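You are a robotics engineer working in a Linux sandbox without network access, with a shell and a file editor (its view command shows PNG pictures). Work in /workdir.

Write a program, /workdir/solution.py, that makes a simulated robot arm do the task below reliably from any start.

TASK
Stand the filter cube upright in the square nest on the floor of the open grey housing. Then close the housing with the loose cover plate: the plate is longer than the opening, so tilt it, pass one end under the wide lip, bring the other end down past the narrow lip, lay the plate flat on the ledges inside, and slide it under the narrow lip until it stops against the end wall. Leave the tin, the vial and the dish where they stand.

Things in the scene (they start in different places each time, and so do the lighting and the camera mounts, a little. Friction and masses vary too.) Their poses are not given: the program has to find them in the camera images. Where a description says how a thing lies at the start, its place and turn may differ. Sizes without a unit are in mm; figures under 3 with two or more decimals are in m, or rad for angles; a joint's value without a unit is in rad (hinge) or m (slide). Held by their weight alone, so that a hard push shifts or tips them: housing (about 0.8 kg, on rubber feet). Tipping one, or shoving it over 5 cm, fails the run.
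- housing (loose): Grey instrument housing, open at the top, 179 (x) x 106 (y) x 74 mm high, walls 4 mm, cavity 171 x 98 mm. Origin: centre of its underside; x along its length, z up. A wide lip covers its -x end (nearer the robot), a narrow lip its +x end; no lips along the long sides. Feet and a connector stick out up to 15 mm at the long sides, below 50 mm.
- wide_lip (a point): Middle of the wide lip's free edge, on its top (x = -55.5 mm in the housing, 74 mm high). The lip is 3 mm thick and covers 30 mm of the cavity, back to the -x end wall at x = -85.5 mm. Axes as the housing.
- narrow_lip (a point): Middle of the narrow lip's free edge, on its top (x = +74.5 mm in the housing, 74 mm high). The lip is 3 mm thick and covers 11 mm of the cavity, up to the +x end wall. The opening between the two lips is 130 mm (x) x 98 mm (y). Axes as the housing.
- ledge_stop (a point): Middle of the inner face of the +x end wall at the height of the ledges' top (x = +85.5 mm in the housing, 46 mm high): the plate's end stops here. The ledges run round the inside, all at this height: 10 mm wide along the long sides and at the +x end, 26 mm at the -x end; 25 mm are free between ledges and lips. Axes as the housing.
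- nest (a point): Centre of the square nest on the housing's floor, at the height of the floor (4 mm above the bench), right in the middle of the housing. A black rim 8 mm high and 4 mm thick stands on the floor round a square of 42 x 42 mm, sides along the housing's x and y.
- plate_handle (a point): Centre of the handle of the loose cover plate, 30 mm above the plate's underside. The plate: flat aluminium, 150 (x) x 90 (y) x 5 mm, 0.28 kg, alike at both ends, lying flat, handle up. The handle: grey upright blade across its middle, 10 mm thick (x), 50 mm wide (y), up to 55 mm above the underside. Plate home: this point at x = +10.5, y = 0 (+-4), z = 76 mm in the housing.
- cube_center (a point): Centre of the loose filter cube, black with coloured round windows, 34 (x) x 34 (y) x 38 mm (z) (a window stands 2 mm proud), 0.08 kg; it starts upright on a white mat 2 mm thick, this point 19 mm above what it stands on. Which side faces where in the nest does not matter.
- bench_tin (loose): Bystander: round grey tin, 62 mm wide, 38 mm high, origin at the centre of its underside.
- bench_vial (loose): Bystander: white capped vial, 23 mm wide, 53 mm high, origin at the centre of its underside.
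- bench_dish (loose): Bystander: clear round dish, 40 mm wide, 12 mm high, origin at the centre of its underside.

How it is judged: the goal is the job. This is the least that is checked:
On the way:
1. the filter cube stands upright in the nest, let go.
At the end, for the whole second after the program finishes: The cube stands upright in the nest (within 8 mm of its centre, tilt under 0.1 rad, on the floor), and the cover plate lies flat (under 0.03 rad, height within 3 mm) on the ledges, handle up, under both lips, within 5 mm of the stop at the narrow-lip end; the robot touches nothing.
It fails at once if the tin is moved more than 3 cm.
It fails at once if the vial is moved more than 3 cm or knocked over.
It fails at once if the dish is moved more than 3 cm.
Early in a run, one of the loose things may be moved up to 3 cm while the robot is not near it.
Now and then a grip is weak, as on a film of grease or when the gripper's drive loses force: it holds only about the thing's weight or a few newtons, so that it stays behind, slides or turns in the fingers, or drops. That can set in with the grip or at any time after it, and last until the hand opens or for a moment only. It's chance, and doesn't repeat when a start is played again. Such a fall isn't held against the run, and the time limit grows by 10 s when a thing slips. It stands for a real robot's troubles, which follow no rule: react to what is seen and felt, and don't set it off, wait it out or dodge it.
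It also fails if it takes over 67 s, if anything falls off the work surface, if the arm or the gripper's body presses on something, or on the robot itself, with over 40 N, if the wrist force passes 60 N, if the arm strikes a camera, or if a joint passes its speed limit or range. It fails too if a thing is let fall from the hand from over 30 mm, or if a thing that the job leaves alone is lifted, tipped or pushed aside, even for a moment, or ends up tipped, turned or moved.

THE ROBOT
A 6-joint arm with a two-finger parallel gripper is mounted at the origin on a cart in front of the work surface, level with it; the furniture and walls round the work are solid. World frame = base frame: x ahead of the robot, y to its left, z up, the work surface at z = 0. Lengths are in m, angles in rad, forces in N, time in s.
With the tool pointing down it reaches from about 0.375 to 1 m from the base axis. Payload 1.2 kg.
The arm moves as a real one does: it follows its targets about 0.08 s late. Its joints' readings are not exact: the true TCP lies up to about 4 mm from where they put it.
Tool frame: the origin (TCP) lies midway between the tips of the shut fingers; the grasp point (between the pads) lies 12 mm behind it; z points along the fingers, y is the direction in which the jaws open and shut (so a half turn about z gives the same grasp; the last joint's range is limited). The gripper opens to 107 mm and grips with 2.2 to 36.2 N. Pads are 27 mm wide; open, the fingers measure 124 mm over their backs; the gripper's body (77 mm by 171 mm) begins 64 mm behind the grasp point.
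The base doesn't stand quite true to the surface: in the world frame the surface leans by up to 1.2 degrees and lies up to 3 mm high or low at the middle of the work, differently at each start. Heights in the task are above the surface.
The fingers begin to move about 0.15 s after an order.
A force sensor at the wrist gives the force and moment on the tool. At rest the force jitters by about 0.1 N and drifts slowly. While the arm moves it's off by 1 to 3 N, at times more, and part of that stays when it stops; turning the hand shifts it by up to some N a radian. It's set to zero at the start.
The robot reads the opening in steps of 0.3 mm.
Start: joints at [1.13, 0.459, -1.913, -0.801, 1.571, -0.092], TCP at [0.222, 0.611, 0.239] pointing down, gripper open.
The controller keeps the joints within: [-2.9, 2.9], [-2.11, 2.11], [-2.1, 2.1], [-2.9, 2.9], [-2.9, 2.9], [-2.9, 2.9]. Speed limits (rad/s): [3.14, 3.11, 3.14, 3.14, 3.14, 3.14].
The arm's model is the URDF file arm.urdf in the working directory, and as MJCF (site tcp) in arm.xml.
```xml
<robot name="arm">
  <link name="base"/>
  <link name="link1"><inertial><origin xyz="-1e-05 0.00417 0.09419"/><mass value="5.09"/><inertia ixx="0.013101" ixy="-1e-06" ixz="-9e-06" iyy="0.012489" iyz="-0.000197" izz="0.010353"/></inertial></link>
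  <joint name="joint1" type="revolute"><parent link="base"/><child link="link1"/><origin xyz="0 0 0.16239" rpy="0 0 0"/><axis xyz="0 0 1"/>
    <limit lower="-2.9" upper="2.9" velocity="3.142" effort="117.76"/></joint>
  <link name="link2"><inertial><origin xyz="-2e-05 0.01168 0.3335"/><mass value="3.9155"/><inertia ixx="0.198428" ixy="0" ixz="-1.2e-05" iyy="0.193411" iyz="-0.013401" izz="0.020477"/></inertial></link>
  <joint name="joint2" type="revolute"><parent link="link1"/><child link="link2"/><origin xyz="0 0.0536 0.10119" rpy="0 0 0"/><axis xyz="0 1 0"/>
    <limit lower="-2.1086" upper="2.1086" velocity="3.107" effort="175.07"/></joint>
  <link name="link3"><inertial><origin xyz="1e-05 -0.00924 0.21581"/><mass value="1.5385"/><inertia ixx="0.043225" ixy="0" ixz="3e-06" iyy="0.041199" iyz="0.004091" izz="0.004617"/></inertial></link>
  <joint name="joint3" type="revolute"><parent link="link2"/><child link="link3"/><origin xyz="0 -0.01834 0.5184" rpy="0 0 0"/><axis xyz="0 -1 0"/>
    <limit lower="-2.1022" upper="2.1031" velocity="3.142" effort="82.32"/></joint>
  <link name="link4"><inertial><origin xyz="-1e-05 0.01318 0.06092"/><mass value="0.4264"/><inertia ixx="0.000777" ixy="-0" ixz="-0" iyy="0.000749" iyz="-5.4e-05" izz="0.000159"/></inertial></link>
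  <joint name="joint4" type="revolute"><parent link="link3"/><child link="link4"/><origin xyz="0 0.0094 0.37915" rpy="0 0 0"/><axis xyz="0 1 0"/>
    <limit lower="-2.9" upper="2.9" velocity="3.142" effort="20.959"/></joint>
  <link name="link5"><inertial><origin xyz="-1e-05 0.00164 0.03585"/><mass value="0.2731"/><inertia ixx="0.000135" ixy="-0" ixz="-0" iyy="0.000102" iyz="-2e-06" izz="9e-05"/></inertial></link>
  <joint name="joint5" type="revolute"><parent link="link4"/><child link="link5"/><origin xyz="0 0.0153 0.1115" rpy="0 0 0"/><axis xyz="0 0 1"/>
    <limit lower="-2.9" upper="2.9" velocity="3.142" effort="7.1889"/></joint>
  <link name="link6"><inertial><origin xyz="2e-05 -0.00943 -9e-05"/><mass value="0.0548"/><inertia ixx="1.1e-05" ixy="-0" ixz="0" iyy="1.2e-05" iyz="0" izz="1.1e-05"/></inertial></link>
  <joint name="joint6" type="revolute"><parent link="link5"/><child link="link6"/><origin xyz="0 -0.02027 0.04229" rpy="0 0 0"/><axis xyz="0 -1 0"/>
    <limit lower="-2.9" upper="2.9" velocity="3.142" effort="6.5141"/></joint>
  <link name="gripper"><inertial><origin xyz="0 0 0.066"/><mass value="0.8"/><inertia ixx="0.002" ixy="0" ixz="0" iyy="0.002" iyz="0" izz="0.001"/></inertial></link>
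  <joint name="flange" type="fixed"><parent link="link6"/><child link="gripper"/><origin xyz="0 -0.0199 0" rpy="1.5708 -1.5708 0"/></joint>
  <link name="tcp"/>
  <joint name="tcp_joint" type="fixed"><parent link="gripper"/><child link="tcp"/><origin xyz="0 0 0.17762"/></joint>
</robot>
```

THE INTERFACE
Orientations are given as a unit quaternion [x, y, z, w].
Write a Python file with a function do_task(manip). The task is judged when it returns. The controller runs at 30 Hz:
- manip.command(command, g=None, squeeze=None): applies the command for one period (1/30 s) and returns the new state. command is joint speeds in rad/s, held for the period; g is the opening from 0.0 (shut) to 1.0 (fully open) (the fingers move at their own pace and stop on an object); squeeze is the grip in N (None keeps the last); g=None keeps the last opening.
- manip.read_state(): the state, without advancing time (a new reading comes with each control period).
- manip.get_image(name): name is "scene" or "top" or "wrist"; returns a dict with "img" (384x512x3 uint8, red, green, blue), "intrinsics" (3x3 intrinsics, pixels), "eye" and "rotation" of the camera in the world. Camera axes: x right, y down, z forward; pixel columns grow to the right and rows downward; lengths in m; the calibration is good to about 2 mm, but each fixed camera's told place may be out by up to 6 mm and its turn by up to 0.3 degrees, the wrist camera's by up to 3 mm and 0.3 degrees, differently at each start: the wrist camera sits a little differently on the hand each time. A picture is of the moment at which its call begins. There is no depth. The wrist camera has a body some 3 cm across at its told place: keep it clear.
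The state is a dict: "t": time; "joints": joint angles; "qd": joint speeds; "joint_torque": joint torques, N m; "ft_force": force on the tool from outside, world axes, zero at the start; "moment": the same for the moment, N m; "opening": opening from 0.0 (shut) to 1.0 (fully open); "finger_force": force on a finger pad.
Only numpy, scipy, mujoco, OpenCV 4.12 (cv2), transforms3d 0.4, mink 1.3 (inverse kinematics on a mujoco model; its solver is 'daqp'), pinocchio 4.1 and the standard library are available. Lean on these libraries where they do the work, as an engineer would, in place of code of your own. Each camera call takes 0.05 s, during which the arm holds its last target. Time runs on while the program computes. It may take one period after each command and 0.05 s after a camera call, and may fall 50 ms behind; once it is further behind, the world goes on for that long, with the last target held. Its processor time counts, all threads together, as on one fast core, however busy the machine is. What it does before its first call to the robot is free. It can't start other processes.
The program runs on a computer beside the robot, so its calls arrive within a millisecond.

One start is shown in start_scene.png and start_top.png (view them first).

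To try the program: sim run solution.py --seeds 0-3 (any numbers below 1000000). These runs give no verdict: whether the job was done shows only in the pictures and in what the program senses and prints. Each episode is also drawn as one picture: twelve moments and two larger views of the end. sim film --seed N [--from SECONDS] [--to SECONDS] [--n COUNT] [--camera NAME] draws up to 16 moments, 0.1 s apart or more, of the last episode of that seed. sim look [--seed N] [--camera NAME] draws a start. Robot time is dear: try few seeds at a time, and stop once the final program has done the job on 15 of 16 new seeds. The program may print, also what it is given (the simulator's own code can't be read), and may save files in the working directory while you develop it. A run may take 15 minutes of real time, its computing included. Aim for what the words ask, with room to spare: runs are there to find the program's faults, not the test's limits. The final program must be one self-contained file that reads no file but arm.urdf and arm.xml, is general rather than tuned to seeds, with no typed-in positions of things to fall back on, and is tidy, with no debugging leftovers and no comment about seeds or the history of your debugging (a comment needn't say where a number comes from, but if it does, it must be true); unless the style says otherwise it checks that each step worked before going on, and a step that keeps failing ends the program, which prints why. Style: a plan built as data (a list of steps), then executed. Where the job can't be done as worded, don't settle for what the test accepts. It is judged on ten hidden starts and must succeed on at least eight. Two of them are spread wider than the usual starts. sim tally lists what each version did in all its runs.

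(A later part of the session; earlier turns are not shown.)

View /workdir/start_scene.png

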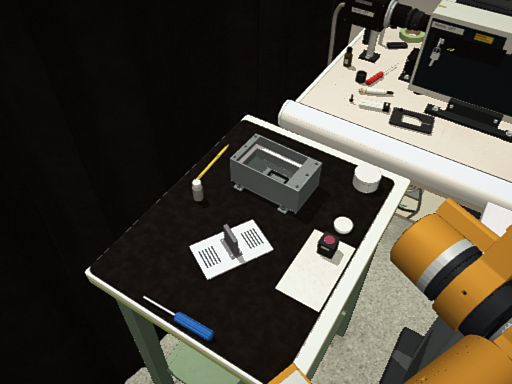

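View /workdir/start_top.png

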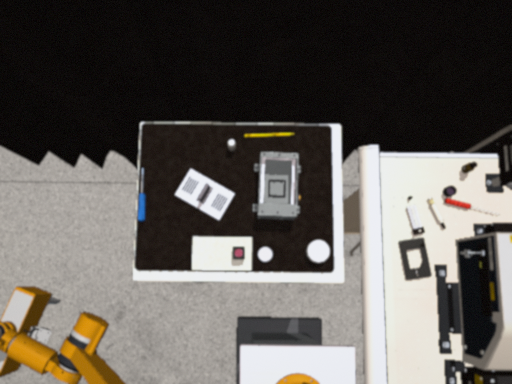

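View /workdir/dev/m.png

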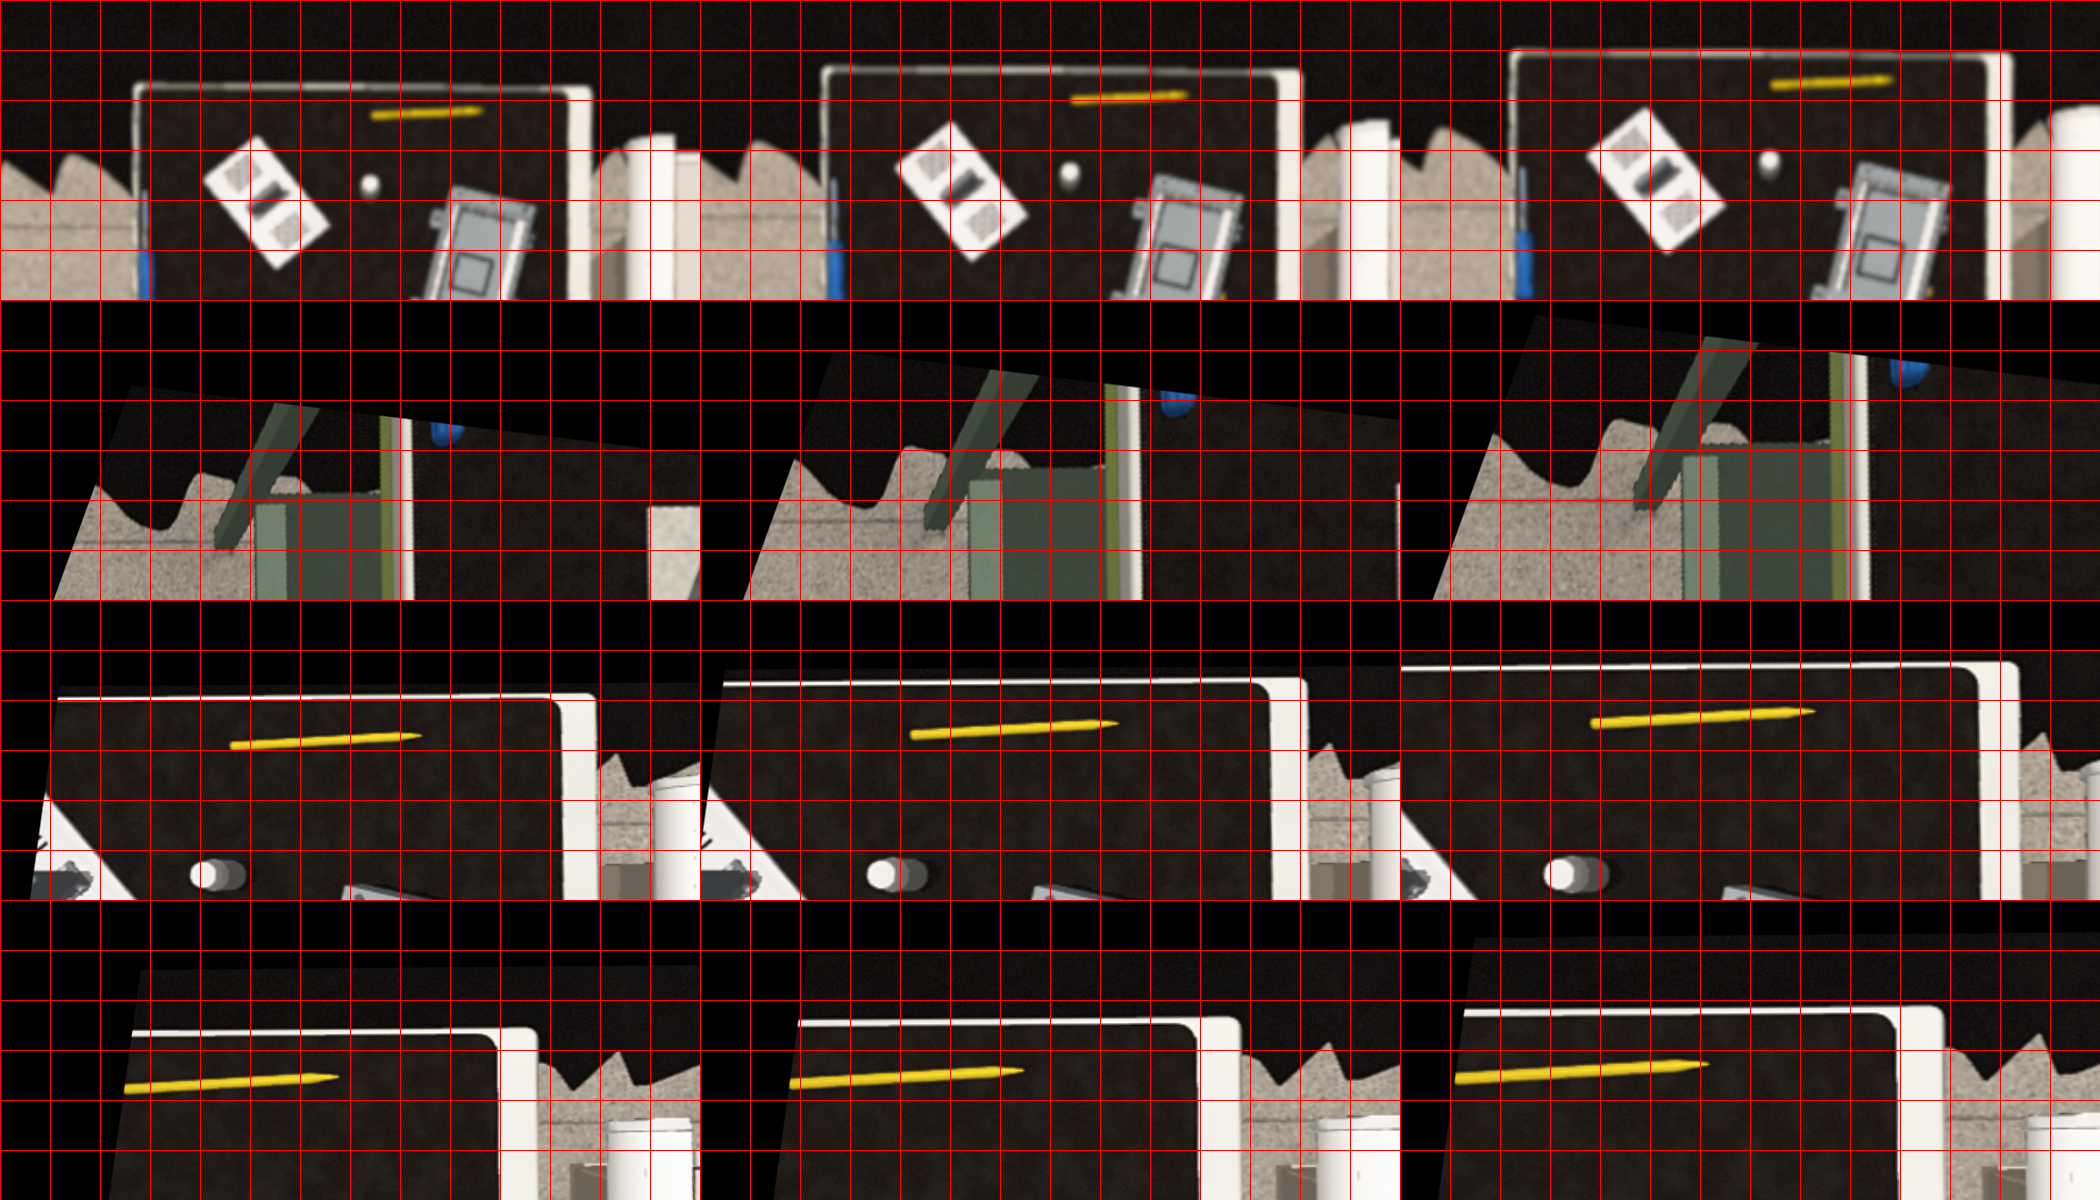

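```bash
cd /workdir; sed -n '1,/^B=/p' dev/probe2.py > dev/probe3.py; cat >> dev/probe3.py <<'E'
b=list(B);b[5]=-1.3
def at(az,r):return ik(np.array([r*np.cos(az),r*np.sin(az),.095]),Rd(-1.57),b)
Q=[(at(.38,.62),2.6,0),(at(.38,.706),2.5,1),(at(.2,.62),1,0),(at(.2,.706),2.5,1)]
def do_task(manip):
    s=manip.read_state();q=np.array(s['joints']);L=[]
    for q1,T,guard in Q:
        q0=q.copy();n=int(T*30)
        for k in range(1,n+6):
            u=min(1,k/n);t=q0+(q1-q0)*(u if guard else u**3*(10-15*u+6*u*u));s=manip.command((t-q)*30);q=t
            if guard:
                if k==15:ref=s['joint_torque']
                if k%8==0:print(fk(s['joints'])[0],s['joints'][3].round(3),s['joint_torque'])
                if k>15 and abs(s['joint_torque']-ref)[[0,2]].max()>3.5:print('contact',fk(s['joints'])[0],s['joint_torque']);break
        if guard:L+=[manip.get_image(n)['img'] for n in('scene','top')]
    import cv2;cv2.imwrite('dev/m.png',np.hstack(L)[...,::-1])
E
sim run dev/probe3.py --seeds 0
```

View /workdir/dev/m.png

```text
seed 0: ran (10.77 s)
  peaks (forces smoothed over 0.04 s; joint_speed as a share of its limit): {'wrist_N': 0.76, 'joint_speed': 0.77}
  printed:
    [0.585 0.233 0.096] 2.593 [  0.773 -28.979   6.448   2.182  -0.081   0.085]
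    [0.595 0.237 0.095] 2.623 [  0.732 -28.762   6.602   2.189  -0.063   0.091]
    [0.604 0.241 0.095] 2.653 [  0.729 -29.211   6.749   2.194  -0.041   0.076]
    [0.614 0.244 0.095] 2.683 [  0.726 -29.595   6.875   2.177  -0.009   0.09 ]
    [0.622 0.248 0.095] 2.713 [  0.714 -29.951   6.989   2.174   0.003   0.093]
    [0.631 0.251 0.095] 2.743 [  0.738 -30.303   7.109   2.162   0.021   0.101]
    [0.638 0.254 0.095] 2.773 [  0.759 -30.659   7.213   2.195   0.077   0.076]
    [0.645 0.257 0.095] 2.803 [  0.713 -30.939   7.282   2.194   0.076   0.105]
    [0.652 0.26  0.095] 2.833 [  0.712 -31.219   7.392   2.206   0.084   0.096]
    [0.656 0.262 0.095] 2.851 [  0.629 -35.626   6.637   2.172   0.085   0.095]
    [0.617 0.125 0.095] 2.592 [  0.731 -29.192   6.455   2.215  -0.084   0.08 ]
    [0.627 0.127 0.095] 2.623 [  0.758 -28.672   6.602   2.18   -0.108   0.084]
    [0.638 0.129 0.095] 2.653 [  0.73  -29.189   6.754   2.18   -0.088   0.112]
    [0.647 0.13  0.095] 2.683 [  0.737 -29.603   6.869   2.158  -0.104   0.082]
    [0.657 0.132 0.095] 2.713 [  0.719 -29.931   6.993   2.197  -0.095   0.081]
    [0.665 0.134 0.095] 2.743 [  0.715 -30.301   7.121   2.186  -0.093   0.087]
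    [0.674 0.136 0.095] 2.773 [  0.706 -30.62    7.193   2.174  -0.107   0.089]
    [0.681 0.138 0.095] 2.803 [  0.702 -30.921   7.307   2.186  -0.104   0.103]
    [0.688 0.139 0.095] 2.833 [  0.7   -31.231   7.399   2.164  -0.075   0.09 ]
    [0.692 0.14  0.095] 2.851 [  0.615 -35.618   6.66    2.184  -0.072   0.092]
seed 0 drawn, picture: /workdir/pics/film_4_0.png
1 run
```

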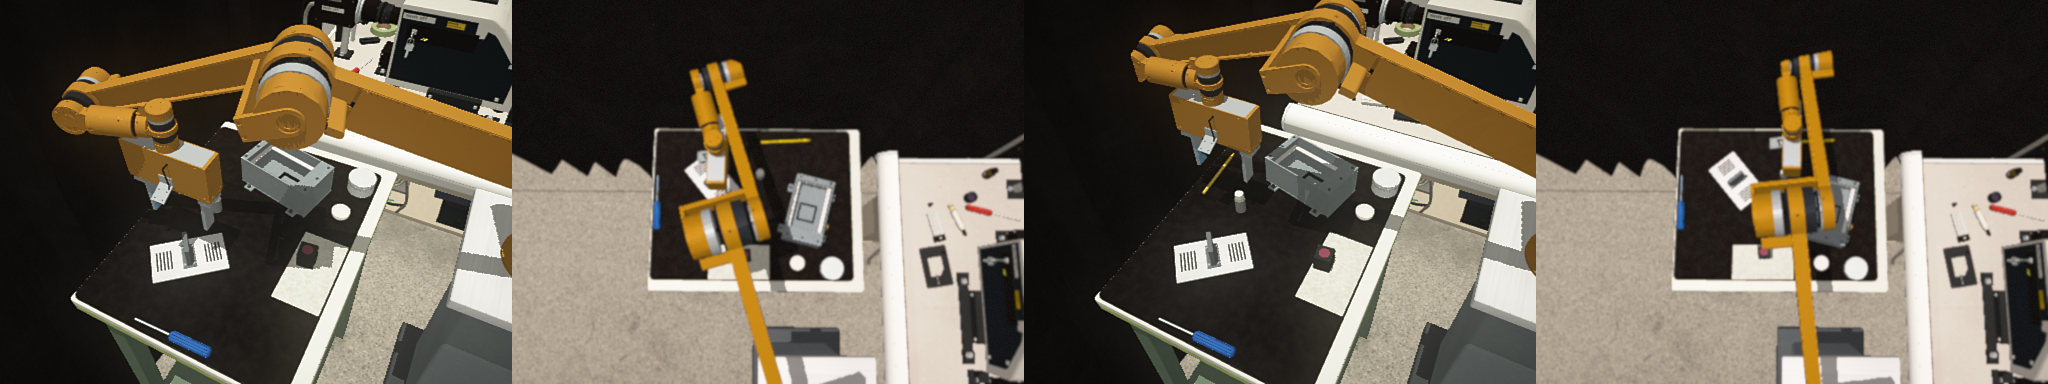

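```bash
cd /workdir; cat > dev/part1.py <<'E'
"""Stand the filter cube in the housing's nest, then close the housing with the cover plate.

Things are found by fitting edge models to the pictures: roughly in the fixed cameras, precisely
in the wrist camera. A held thing and its destination are measured from the same camera pose, so
the errors of the camera mount and of the joint readings cancel. Contacts are made by touch.
The job is the list PLAN at the end of the file; do_task executes it.
"""
from dataclasses import dataclass
from itertools import product
from typing import Callable

import cv2
import mink
import mujoco
import numpy as np
from scipy.ndimage import convolve1d
from scipy.optimize import least_squares
from scipy.spatial.transform import Rotation

cv2.setNumThreads(1)

MM = 1e-3
DEG = np.pi / 180
X, Y, Z = np.eye(3)


class StepFailed(Exception):
    """A step did not have the effect it should have had."""


# ---------------------------------------------------------------- poses (4x4 matrices)

def shift(offset):
    pose = np.eye(4)
    pose[:3, 3] = offset
    return pose


def turn(rotvec):
    pose = np.eye(4)
    pose[:3, :3] = cv2.Rodrigues(np.array(rotvec, float))[0]
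    return pose


def turned(pose, rotvec):
    """The pose turned about its own origin, by a rotation vector in world axes."""
    return shift(pose[:3, 3]) @ turn(rotvec) @ shift(-pose[:3, 3]) @ pose


def mm(x, y, z):
    return shift(np.array([x, y, z]) * MM)


inverse = np.linalg.inv


def transform(pose, points):
    return points @ pose[:3, :3].T + pose[:3, 3]


def difference(start, end):
    """Translation and rotation vector, in world axes, that lead from one pose to another."""
    return end[:3, 3] - start[:3, 3], Rotation.from_matrix(end[:3, :3] @ start[:3, :3].T).as_rotvec()


def yaw_of(pose):
    return np.arctan2(pose[1, 0], pose[0, 0])


def tilt_of(pose):
    return np.arccos(np.clip(pose[2, 2], -1, 1))


def level(position, yaw):
    return shift(position) @ turn(Z * yaw)


def span(half, step):
    count = round(half / step)
    return np.arange(-count, count + 1) * step


def grid(xs, ys, zs=(0.0,)):
    return np.stack(np.meshgrid(xs, ys, zs), -1).reshape(-1, 3)


def unit(vectors):
    return vectors / np.maximum(np.linalg.norm(vectors, axis=-1, keepdims=True), 1e-12)


# ---------------------------------------------------------------- models of the things

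BRIGHTNESS, REDNESS = 0, 1
DARK, EITHER, BRIGHT = -1, 0, 1


class Body:
    """A thing's solid boxes and points sampled on its contrast edges. Built in mm, kept in m.

    An edge shows when exactly one of its two faces looks at the camera. `inward` points across
    it to the side whose `tone` (DARK, EITHER or BRIGHT against the other side) is given.
    """

    EDGE = np.dtype([("point", float, 3), ("along", float, 3), ("inward", float, 3),
                     ("faces", float, (2, 3)), ("tone", int), ("plane", int)])

    def __init__(self, name, boxes):
        self.name = name
        self.boxes = np.sort(np.array(boxes, float), axis=2) * MM
        self.edges = np.empty(0, self.EDGE)

    def _add(self, point, along, inward, faces, tone, plane=BRIGHTNESS):
        edge = np.array([(point * MM, along, inward, faces, tone, plane)], self.EDGE)
        self.edges = np.concatenate([self.edges, edge])

    def line(self, start, end, inward, faces, tone, pitch):
        start, run = np.array(start, float), np.subtract(end, start)
        count = max(1, round(np.linalg.norm(run) / pitch))
        for share in (np.arange(count) + 0.5) / count:
            self._add(start + share * run, unit(run), inward, faces, tone)

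    def outline(self, limits, tone, pitch):
        """The twelve edges of a box."""
        axes = np.eye(3)
        for i, a, b in product(range(3), (0, 1), (0, 1)):
            j, k = (i + 1) % 3, (i + 2) % 3
            base = axes[j] * limits[j][a] + axes[k] * limits[k][b]
            faces = axes[j] * (2 * a - 1), axes[k] * (2 * b - 1)
            self.line(base + axes[i] * limits[i][0], base + axes[i] * limits[i][1],
                      -sum(faces), faces, tone, pitch)

    def hole(self, xs, ys, z, face, tone, pitch):
        """The upper (face Z) or lower (face -Z) border of a rectangular hole."""
        corners = np.array([(xs[i], ys[j], z) for i, j in ((0, 0), (1, 0), (1, 1), (0, 1))])
        for start, end in zip(corners, np.roll(corners, -1, axis=0)):
            wall = unit(np.cross(Z, end - start))
            self.line(start, end, -wall - face, (face, wall), tone, pitch)

    def disc(self, centre, radius, tone, count, plane=BRIGHTNESS):
        """A round mark on an upward face."""
        for angle in np.arange(count) * 2 * np.pi / count:
            out = np.array([np.cos(angle), np.sin(angle), 0])
            self._add(centre + radius * out, np.cross(Z, out), -out, (Z, 0 * Z), tone, plane)


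# Heights and lengths in mm, in each thing's own frame.
FLOOR, RIM_TOP, LEDGE, HOUSING_TOP = 4, 12, 46, 74
WIDE_LIP, NARROW_LIP, END_WALL = -55.5, 74.5, 85.5
PLATE_HALF, HANDLE_THICKNESS = 75, 10
CUBE_WIDTH, CUBE_HALF_HEIGHT, WINDOW_RADIUS = 34, 19, 11


def housing_model():
    """Origin: centre of the underside."""
    length, width, wall = (-89.5, 89.5), (-53, 53), (0, HOUSING_TOP)
    lip, ledge, rim = (71, HOUSING_TOP), (LEDGE - 3, LEDGE), (FLOOR, RIM_TOP)
    boxes = [((-89.5, WIDE_LIP), width, lip), ((NARROW_LIP, 89.5), width, lip),
             ((-89.5, -59.5), width, ledge), ((75.5, 89.5), width, ledge)]
    for s in (-1, 1):
        boxes += [(length, (49 * s, 53 * s), wall), ((END_WALL * s, 89.5 * s), width, wall),
                  (length, (39 * s, 53 * s), ledge),
                  ((-25, 25), (21 * s, 25 * s), rim), ((21 * s, 25 * s), (-25, 25), rim)]
    body = Body("housing", boxes)
    body.outline((length, width, wall), BRIGHT, 7)
    body.outline(((-25, 25), (-25, 25), rim), DARK, 5)
    body.hole((-21, 21), (-21, 21), RIM_TOP, Z, DARK, 5)
    body.hole((-21, 21), (-21, 21), FLOOR, -Z, DARK, 5)
    body.hole((-59.5, 75.5), (-39, 39), LEDGE, Z, BRIGHT, 10)
    for x, y in product((-82.5, 82.5), (-42, 0, 42)):
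        body.disc((x, y, HOUSING_TOP), 3, DARK, 6)
    return body


def plate_model():
    """Origin: centre of the underside."""
    sheet = ((-PLATE_HALF, PLATE_HALF), (-45, 45), (0, 5))
    body = Body("plate", [sheet, ((-5, 5), (-25, 25), (5, 55))])
    body.outline(sheet, BRIGHT, 6)
    #SLOTS
    return body


def cube_model():
    """Origin: centre. The red window is on top."""
    side = (-CUBE_WIDTH / 2, CUBE_WIDTH / 2)
    block = (side, side, (-CUBE_HALF_HEIGHT, CUBE_HALF_HEIGHT))
    body = Body("cube", [block])
    body.outline(block, EITHER, 3)
    body.disc((0, 0, CUBE_HALF_HEIGHT), WINDOW_RADIUS, BRIGHT, 32, REDNESS)
    return body


def hand_model(gap):
    """The gripper in the tool frame, with `gap` mm between the pads."""
    boxes = []
    for s in (-1, 1):
        pad = s * gap / 2
        boxes += [((-14, 14), (pad, pad + 12 * s), (-25, 0)),
                  ((-14, 14), (pad, pad + 17 * s), (-50, -25)),
                  ((-15, 15), (pad, pad + 22 * s), (-76, -50))]
    return Body("hand", boxes + [((-22, 22), (-86, 86), (-150, -76))])


HOUSING, PLATE, CUBE = housing_model(), plate_model(), cube_model()


# ---------------------------------------------------------------- vision

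def rays_blocked(points, eye, body, pose, margin):
    """Which of the points the body, grown by the margin, hides from the eye."""
    to_body = inverse(pose)
    starts = transform(to_body, points)
    rays = unit(transform(to_body, eye) - starts) + 1e-9
    low = (body.boxes[:, None, :, 0] - margin - starts) / rays
    high = (body.boxes[:, None, :, 1] + margin - starts) / rays
    enter, leave = np.minimum(low, high).max(2), np.maximum(low, high).min(2)
    return ((leave > enter) & (leave > 0)).any(0)


class View:
    """One picture, with its camera and the (body, pose) pairs known to stand in its way."""

    DIRECTIONS = 16

    def __init__(self, shot, screens=()):
        self.image = np.asarray(shot["img"])
        self.eye = np.array(shot["eye"], float)
        self.intrinsics = np.array(shot["intrinsics"], float)
        self.projection = self.intrinsics @ Rotation.from_quat(shot["rotation"]).as_matrix().T
        self.screens = list(screens)
        red, green, blue = cv2.split(cv2.GaussianBlur(self.image.astype(np.float32), (0, 0), 0.7))
        brightness = (green + blue) / 2 + 12
        self.planes = brightness, red - green
        # Contrast is taken relative to these, so that an edge counts the same in shadow.
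        self.levels = brightness, (red + 20) / 2
        self.red = (red > 1.35 * green + 6) & (blue > 0.95 * green)
        self._edge_maps = {}

    def project(self, points):
        image = (points - self.eye) @ self.projection.T
        return image[..., :2] / image[..., 2:]

    def rays(self, pixels):
        return unit(np.insert(np.array(pixels, float), 2, 1, axis=-1) @ inverse(self.projection).T)

    def at_height(self, pixel, height):
        ray = self.rays(pixel)
        return self.eye + ray * (height - self.eye[2]) / ray[2]

    def pixel_size(self, point):
        return (point - self.eye) @ self.projection[2] / self.intrinsics[0, 0]

    def visible_edges(self, body, pose):
        """The body's edge samples that should show, their pixels and normals (to the bright side)."""
        sight = transform(inverse(pose), self.eye) - body.edges["point"]
        edges = body.edges[(np.einsum("nfk,nk->nf", body.edges["faces"], sight) > 0).sum(1) == 1]
        points = transform(pose, edges["point"])
        pixels = self.project(points)
        shown = ((pixels > 4) & (pixels < np.array(self.image.shape[1::-1]) - 5)).all(1)
        shown &= ~rays_blocked(points, self.eye, body, pose, -0.1 * MM)
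        for screen, screen_pose in self.screens:
            if screen is not body:
                shown &= ~rays_blocked(points, self.eye, screen, screen_pose, 1.5 * MM)
        edges, points, pixels = edges[shown], points[shown], pixels[shown]
        along, inward = (self.project(points + 0.1 * MM * edges[key] @ pose[:3, :3].T) - pixels
                         for key in ("along", "inward"))
        normals = unit(along[:, ::-1] * (1, -1))
        flip = ((normals * inward).sum(1) < 0) ^ (edges["tone"] == DARK)
        return edges, pixels, np.where(flip[:, None], -normals, normals)

    def edge_maps(self, spread):
        """Per plane and direction, how clear an edge there is within `spread` pixels (0 to 255)."""
        if spread not in self._edge_maps:
            size = (2 * spread + 1,) * 2
            maps = []
            for plane, scale in zip(self.planes, self.levels):
                strength, angle = cv2.cartToPolar(cv2.Scharr(plane, -1, 1, 0), cv2.Scharr(plane, -1, 0, 1))
                clarity = (255 * np.clip((strength / (32 * scale) - 0.03) / 0.07, 0, 1)).astype(np.uint8)
                sector = (angle * (self.DIRECTIONS / (2 * np.pi))).astype(np.uint8)
                for k in range(self.DIRECTIONS):
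                    facing = clarity * ((sector == k) | (sector == (k - 1) % self.DIRECTIONS))
                    maps.append(cv2.blur(cv2.dilate(facing, np.ones((2 * spread - 1,) * 2, np.uint8)), size))
            self._edge_maps[spread] = np.reshape(maps, (2, self.DIRECTIONS, -1))
        return self._edge_maps[spread]

    def match(self, body, pose, offsets, spread):
        """How well the picture shows the body's edges at the pose moved by each offset (0 to 1)."""
        edges, _, normals = self.visible_edges(body, pose)
        base = np.float32((transform(pose, edges["point"]) - self.eye) @ self.projection.T)
        u, v, w = base.T[:, :, None] + np.float32(offsets @ self.projection.T).T[:, None, :]
        height, width = self.image.shape[:2]
        cells = (np.clip(v / w + 0.5, 0, height - 1).astype(int) * width
                 + np.clip(u / w + 0.5, 0, width - 1).astype(int))
        count = self.DIRECTIONS
        sector = np.rint(np.arctan2(normals[:, 1:], normals[:, :1]) * count / (2 * np.pi)).astype(int)
        maps, plane, either = self.edge_maps(spread), edges["plane"][:, None], edges["tone"] == EITHER
        found = maps[plane, sector % count, cells]
        opposite = maps[plane[either], (sector[either] + count // 2) % count, cells[either]]
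        found[either] = np.maximum(found[either], opposite)
        return found.sum(0) / (255 * (len(edges) + 10))

    def nearest_edges(self, body, pose, reach):
        """For each visible edge sample, seek its edge in the picture up to `reach` pixels across it.

        Returns the samples' points, the pixels found, the normals, and the distances (inf for none).
        """
        edges, pixels, normals = self.visible_edges(body, pose)
        if not len(edges):
            return edges["point"], pixels, normals, np.empty(0)
        steps = span(reach + 1, 0.5)
        probes = np.float32(pixels[:, None] + steps[:, None] * normals[:, None])

        def profiles(planes):
            samples = [cv2.remap(plane, probes, None, cv2.INTER_CUBIC, borderMode=cv2.BORDER_REPLICATE)
                       for plane in planes]
            return np.choose(edges["plane"][:, None], samples)

        values = profiles(self.planes)
        slope = values[:, 2:] - values[:, :-2]
        slope = np.where(edges["tone"][:, None] == EITHER, abs(slope), slope)
        before, peak, after, steps = slope[:, :-2], slope[:, 1:-1], slope[:, 2:], steps[2:-2]
        contrast = peak / profiles(self.levels)[:, 2:-2]
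        merit = np.minimum(contrast, 0.2) * np.exp(-(steps / reach) ** 2)
        merit *= (peak >= before) & (peak > after) & (contrast > 0.05)
        best = np.arange(len(edges)), merit.argmax(1)
        bend = np.maximum(2 * peak[best] - before[best] - after[best], 1e-6)
        distance = steps[best[1]] + np.clip(0.25 * (after[best] - before[best]) / bend, -0.5, 0.5)
        return (edges["point"], pixels + distance[:, None] * normals, normals,
                np.where(merit[best] > 0, abs(distance), np.inf))


@dataclass
class Fit:
    pose: np.ndarray
    support: float  # share of the edge samples that lie on an edge of the picture


# How far a fit is expected to stray from its guess: mm along, then degrees about, the guess's axes.
STANDING = (20, 20, 5, 1, 1, 20)
LOOSE = (10, 10, 10, 10, 10, 10)


def refine(body, guess, views, freedom, reaches=(5, 3, 2, 1.5)):
    """Pull a pose onto the edges in the pictures by robust least squares."""
    scale = np.array(freedom) * np.repeat([MM, DEG], 3)

    def pose_at(state):
        change = state * scale
        return guess @ shift(change[:3]) @ turn(change[3:])

    def residuals(state, sightings):
        pose = pose_at(state)
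        errors = np.concatenate([((view.project(transform(pose, points)) - pixels) * normals).sum(1)
                                 for view, points, pixels, normals in sightings])
        softened = np.sign(errors) * np.sqrt(np.log1p((errors / 0.5) ** 2))
        return np.concatenate([0.6 * softened, state])

    state = np.zeros(6)
    for reach in reaches:
        sightings = []
        for view in views:
            *found, distance = view.nearest_edges(body, pose_at(state), reach)
            sightings.append((view, *(part[np.isfinite(distance)] for part in found)))
        state = least_squares(residuals, state, args=(sightings,), max_nfev=6).x
    pose = pose_at(state)
    distances = np.concatenate([view.nearest_edges(body, pose, 1.5)[3] for view in views])
    return Fit(pose, (distances < 0.8).sum() / max(len(distances), 40))


def search(body, guesses, offsets, step, views, keep):
    """The `keep` best distinct poses among all guesses moved by all offsets, which are `step` apart."""
    centre = guesses[0][:3, 3] + offsets.mean(0)
    spreads = [max(1, round(0.6 * step / view.pixel_size(centre))) for view in views]
    scores = np.array([sum(view.match(body, guess, offsets, spread) for view, spread in zip(views, spreads))
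                       for guess in guesses])
    poses = []
    for _ in range(keep):
        i, j = np.unravel_index(scores.argmax(), scores.shape)
        poses.append(shift(offsets[j]) @ guesses[i])
        scores[i, np.linalg.norm(offsets - offsets[j], axis=1) < 2.5 * step] = -1
    return poses


def locate(body, guesses, offsets, step, views, freedom, keep=2):
    """Search coarsely, then finely round the best places, and return the best refined fit."""
    fits = []
    for pose in search(body, guesses, offsets, step, views, keep):
        near = span(1.34 * step, step / 3)
        spins = [pose @ turn(Z * angle) for angle in span(4 * DEG, 2 * DEG)]
        pose, = search(body, spins, grid(near, near) @ pose[:3, :3].T, step / 3, views, 1)
        fits.append(refine(body, pose, views, freedom))
    return max(fits, key=lambda fit: fit.support)


def locate_near(body, guess, views):
    """Fit a standing thing that may have been nudged since the guess was made."""
    spins = [guess @ turn(Z * angle) for angle in span(18 * DEG, 6 * DEG)]
    near = span(48 * MM, 4 * MM)
    return locate(body, spins, grid(near, near), 4 * MM, views, STANDING)
E
cat > dev/t.py <<'E'
import pickle,time
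np.set_printoptions(precision=2,suppress=True,linewidth=200)
def show(p):return f"{p[:3,3]*1000} {Rotation.from_matrix(p[:3,:3]).as_euler('xyz',degrees=True)}"
def draw(v,b,p,S=640):
    pts,px,n,d=v.nearest_edges(b,p,1.5);q=v.project(transform(p,pts))
    if len(q)<3:return np.zeros((S,S,3),'uint8')
    c=(q.max(0)+q.min(0))/2;k=S/(np.ptp(q,axis=0).max()+40)
    a=cv2.warpAffine((255*(v.image[...,::-1]/255)**.6).astype('uint8'),np.array([[k,0,S/2-k*c[0]],[0,k,S/2-k*c[1]]]),(S,S),flags=cv2.INTER_CUBIC)
    for u,e in zip((q-c)*k+S/2,d):cv2.circle(a,tuple(np.rint(u).astype(int).tolist()),2,(0,255,0) if e<.8 else (0,0,255),-1)
    return a
def mont(I,n,f='dev/m.png'):
    I=list(I)+[I[0]*0]*(-len(I)%n);cv2.imwrite(f,np.vstack([np.hstack(I[i:i+n]) for i in range(0,len(I),n)]))
E
cat > dev/a.py <<'E'
exec(open('dev/part1.py').read());exec(open('dev/t.py').read())
import sys;sys.path.insert(0,'dev');from probe2 import fk
L,S=pickle.load(open('dev/p2.pkl','rb'))
def mk(i,s):
    p,R=fk(s['joints']);T=shift(p);T[:3,:3]=R;return View(i,[(hand_model(s['opening']*107),T)])
W=[mk(i,s) for n,i,s in L if n=='wrist'][1:]
I=[];RR=[]
def rect(v,p,z,h):
    a=np.linspace(-h,h,1001);g=grid(a,-a,[z])*MM;im=cv2.remap(v.image[...,::-1].copy(),np.float32(v.project(transform(p,g))).reshape(1001,1001,2),None,2);im=(255*(im/255)**.6).astype('uint8');im[::50]//=2;im[:,::50]//=2;return im[150:850]
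for b,g,ks in[(CUBE,level([.42,.2,.021],0.1),[0,1,2,3,4,7,11]),(HOUSING,level([.55,.02,0],-.2),[5,6]),(PLATE,level([.64,.29,0],.7),[7,8,9,10,11])]:
    for k in ks:
        t=time.time();f=locate_near(b,g,[W[k]]);print(b.name,k,show(f.pose),f.support,time.time()-t);I.append(draw(W[k],b,f.pose,400))
        if k in(2,6,10,1):RR.append(rect(W[k],f.pose,*{2:(19,25),1:(19,25),6:(74,100),10:(5,100)}[k]))
mont(I,5);mont(RR,2,'dev/m2.png')
E
python dev/a.py
```

View /workdir/dev/m.png

View /workdir/dev/m2.png

```text
cube 0 [422.859 199.481  22.134] [ 0.393 -0.128  6.169] 0.9509803921568627 0.09224295616149902
cube 1 [432.552 213.664  24.22 ] [ 0.522 -0.161  6.72 ] 0.8431372549019608 0.07613062858581543
cube 2 [429.832 210.382  23.649] [ 0.463 -0.061  6.46 ] 0.7941176470588235 0.07116174697875977
cube 3 [427.227 212.103  24.59 ] [0.847 0.087 6.568] 0.9509803921568627 0.07863044738769531
cube 4 [429.866 217.199  23.17 ] [ 0.655 -0.366  6.574] 0.7123287671232876 0.07027244567871094
cube 7 [429.805 213.576  24.257] [ 0.191 -0.284  6.417] 0.9801980198019802 0.0660862922668457
cube 11 [431.217 212.712  21.877] [0.642 0.116 6.838] 0.8823529411764706 0.07263731956481934
housing 5 [544.242  28.061   4.681] [  0.973   0.105 -13.114] 0.8652173913043478 0.1043248176574707
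housing 6 [543.929  27.839   4.884] [  0.736  -0.194 -13.225] 0.8423645320197044 0.12411737442016602
plate 7 [636.745 298.183   8.585] [ 0.576  0.197 39.797] 1.0 0.04514908790588379
plate 8 [636.295 297.783   8.667] [ 0.01  -0.272 40.035] 1.0 0.04842543601989746
plate 9 [636.31  297.544   8.512] [ 0.009 -0.33  40.031] 1.0 0.05446290969848633
plate 10 [636.411 297.368   8.443] [ 0.196 -0.098 40.052] 1.0 0.053427696228027344
plate 11 [637.826 298.202   7.225] [-0.111 -0.375 39.93 ] 1.0 0.051545143127441406
```

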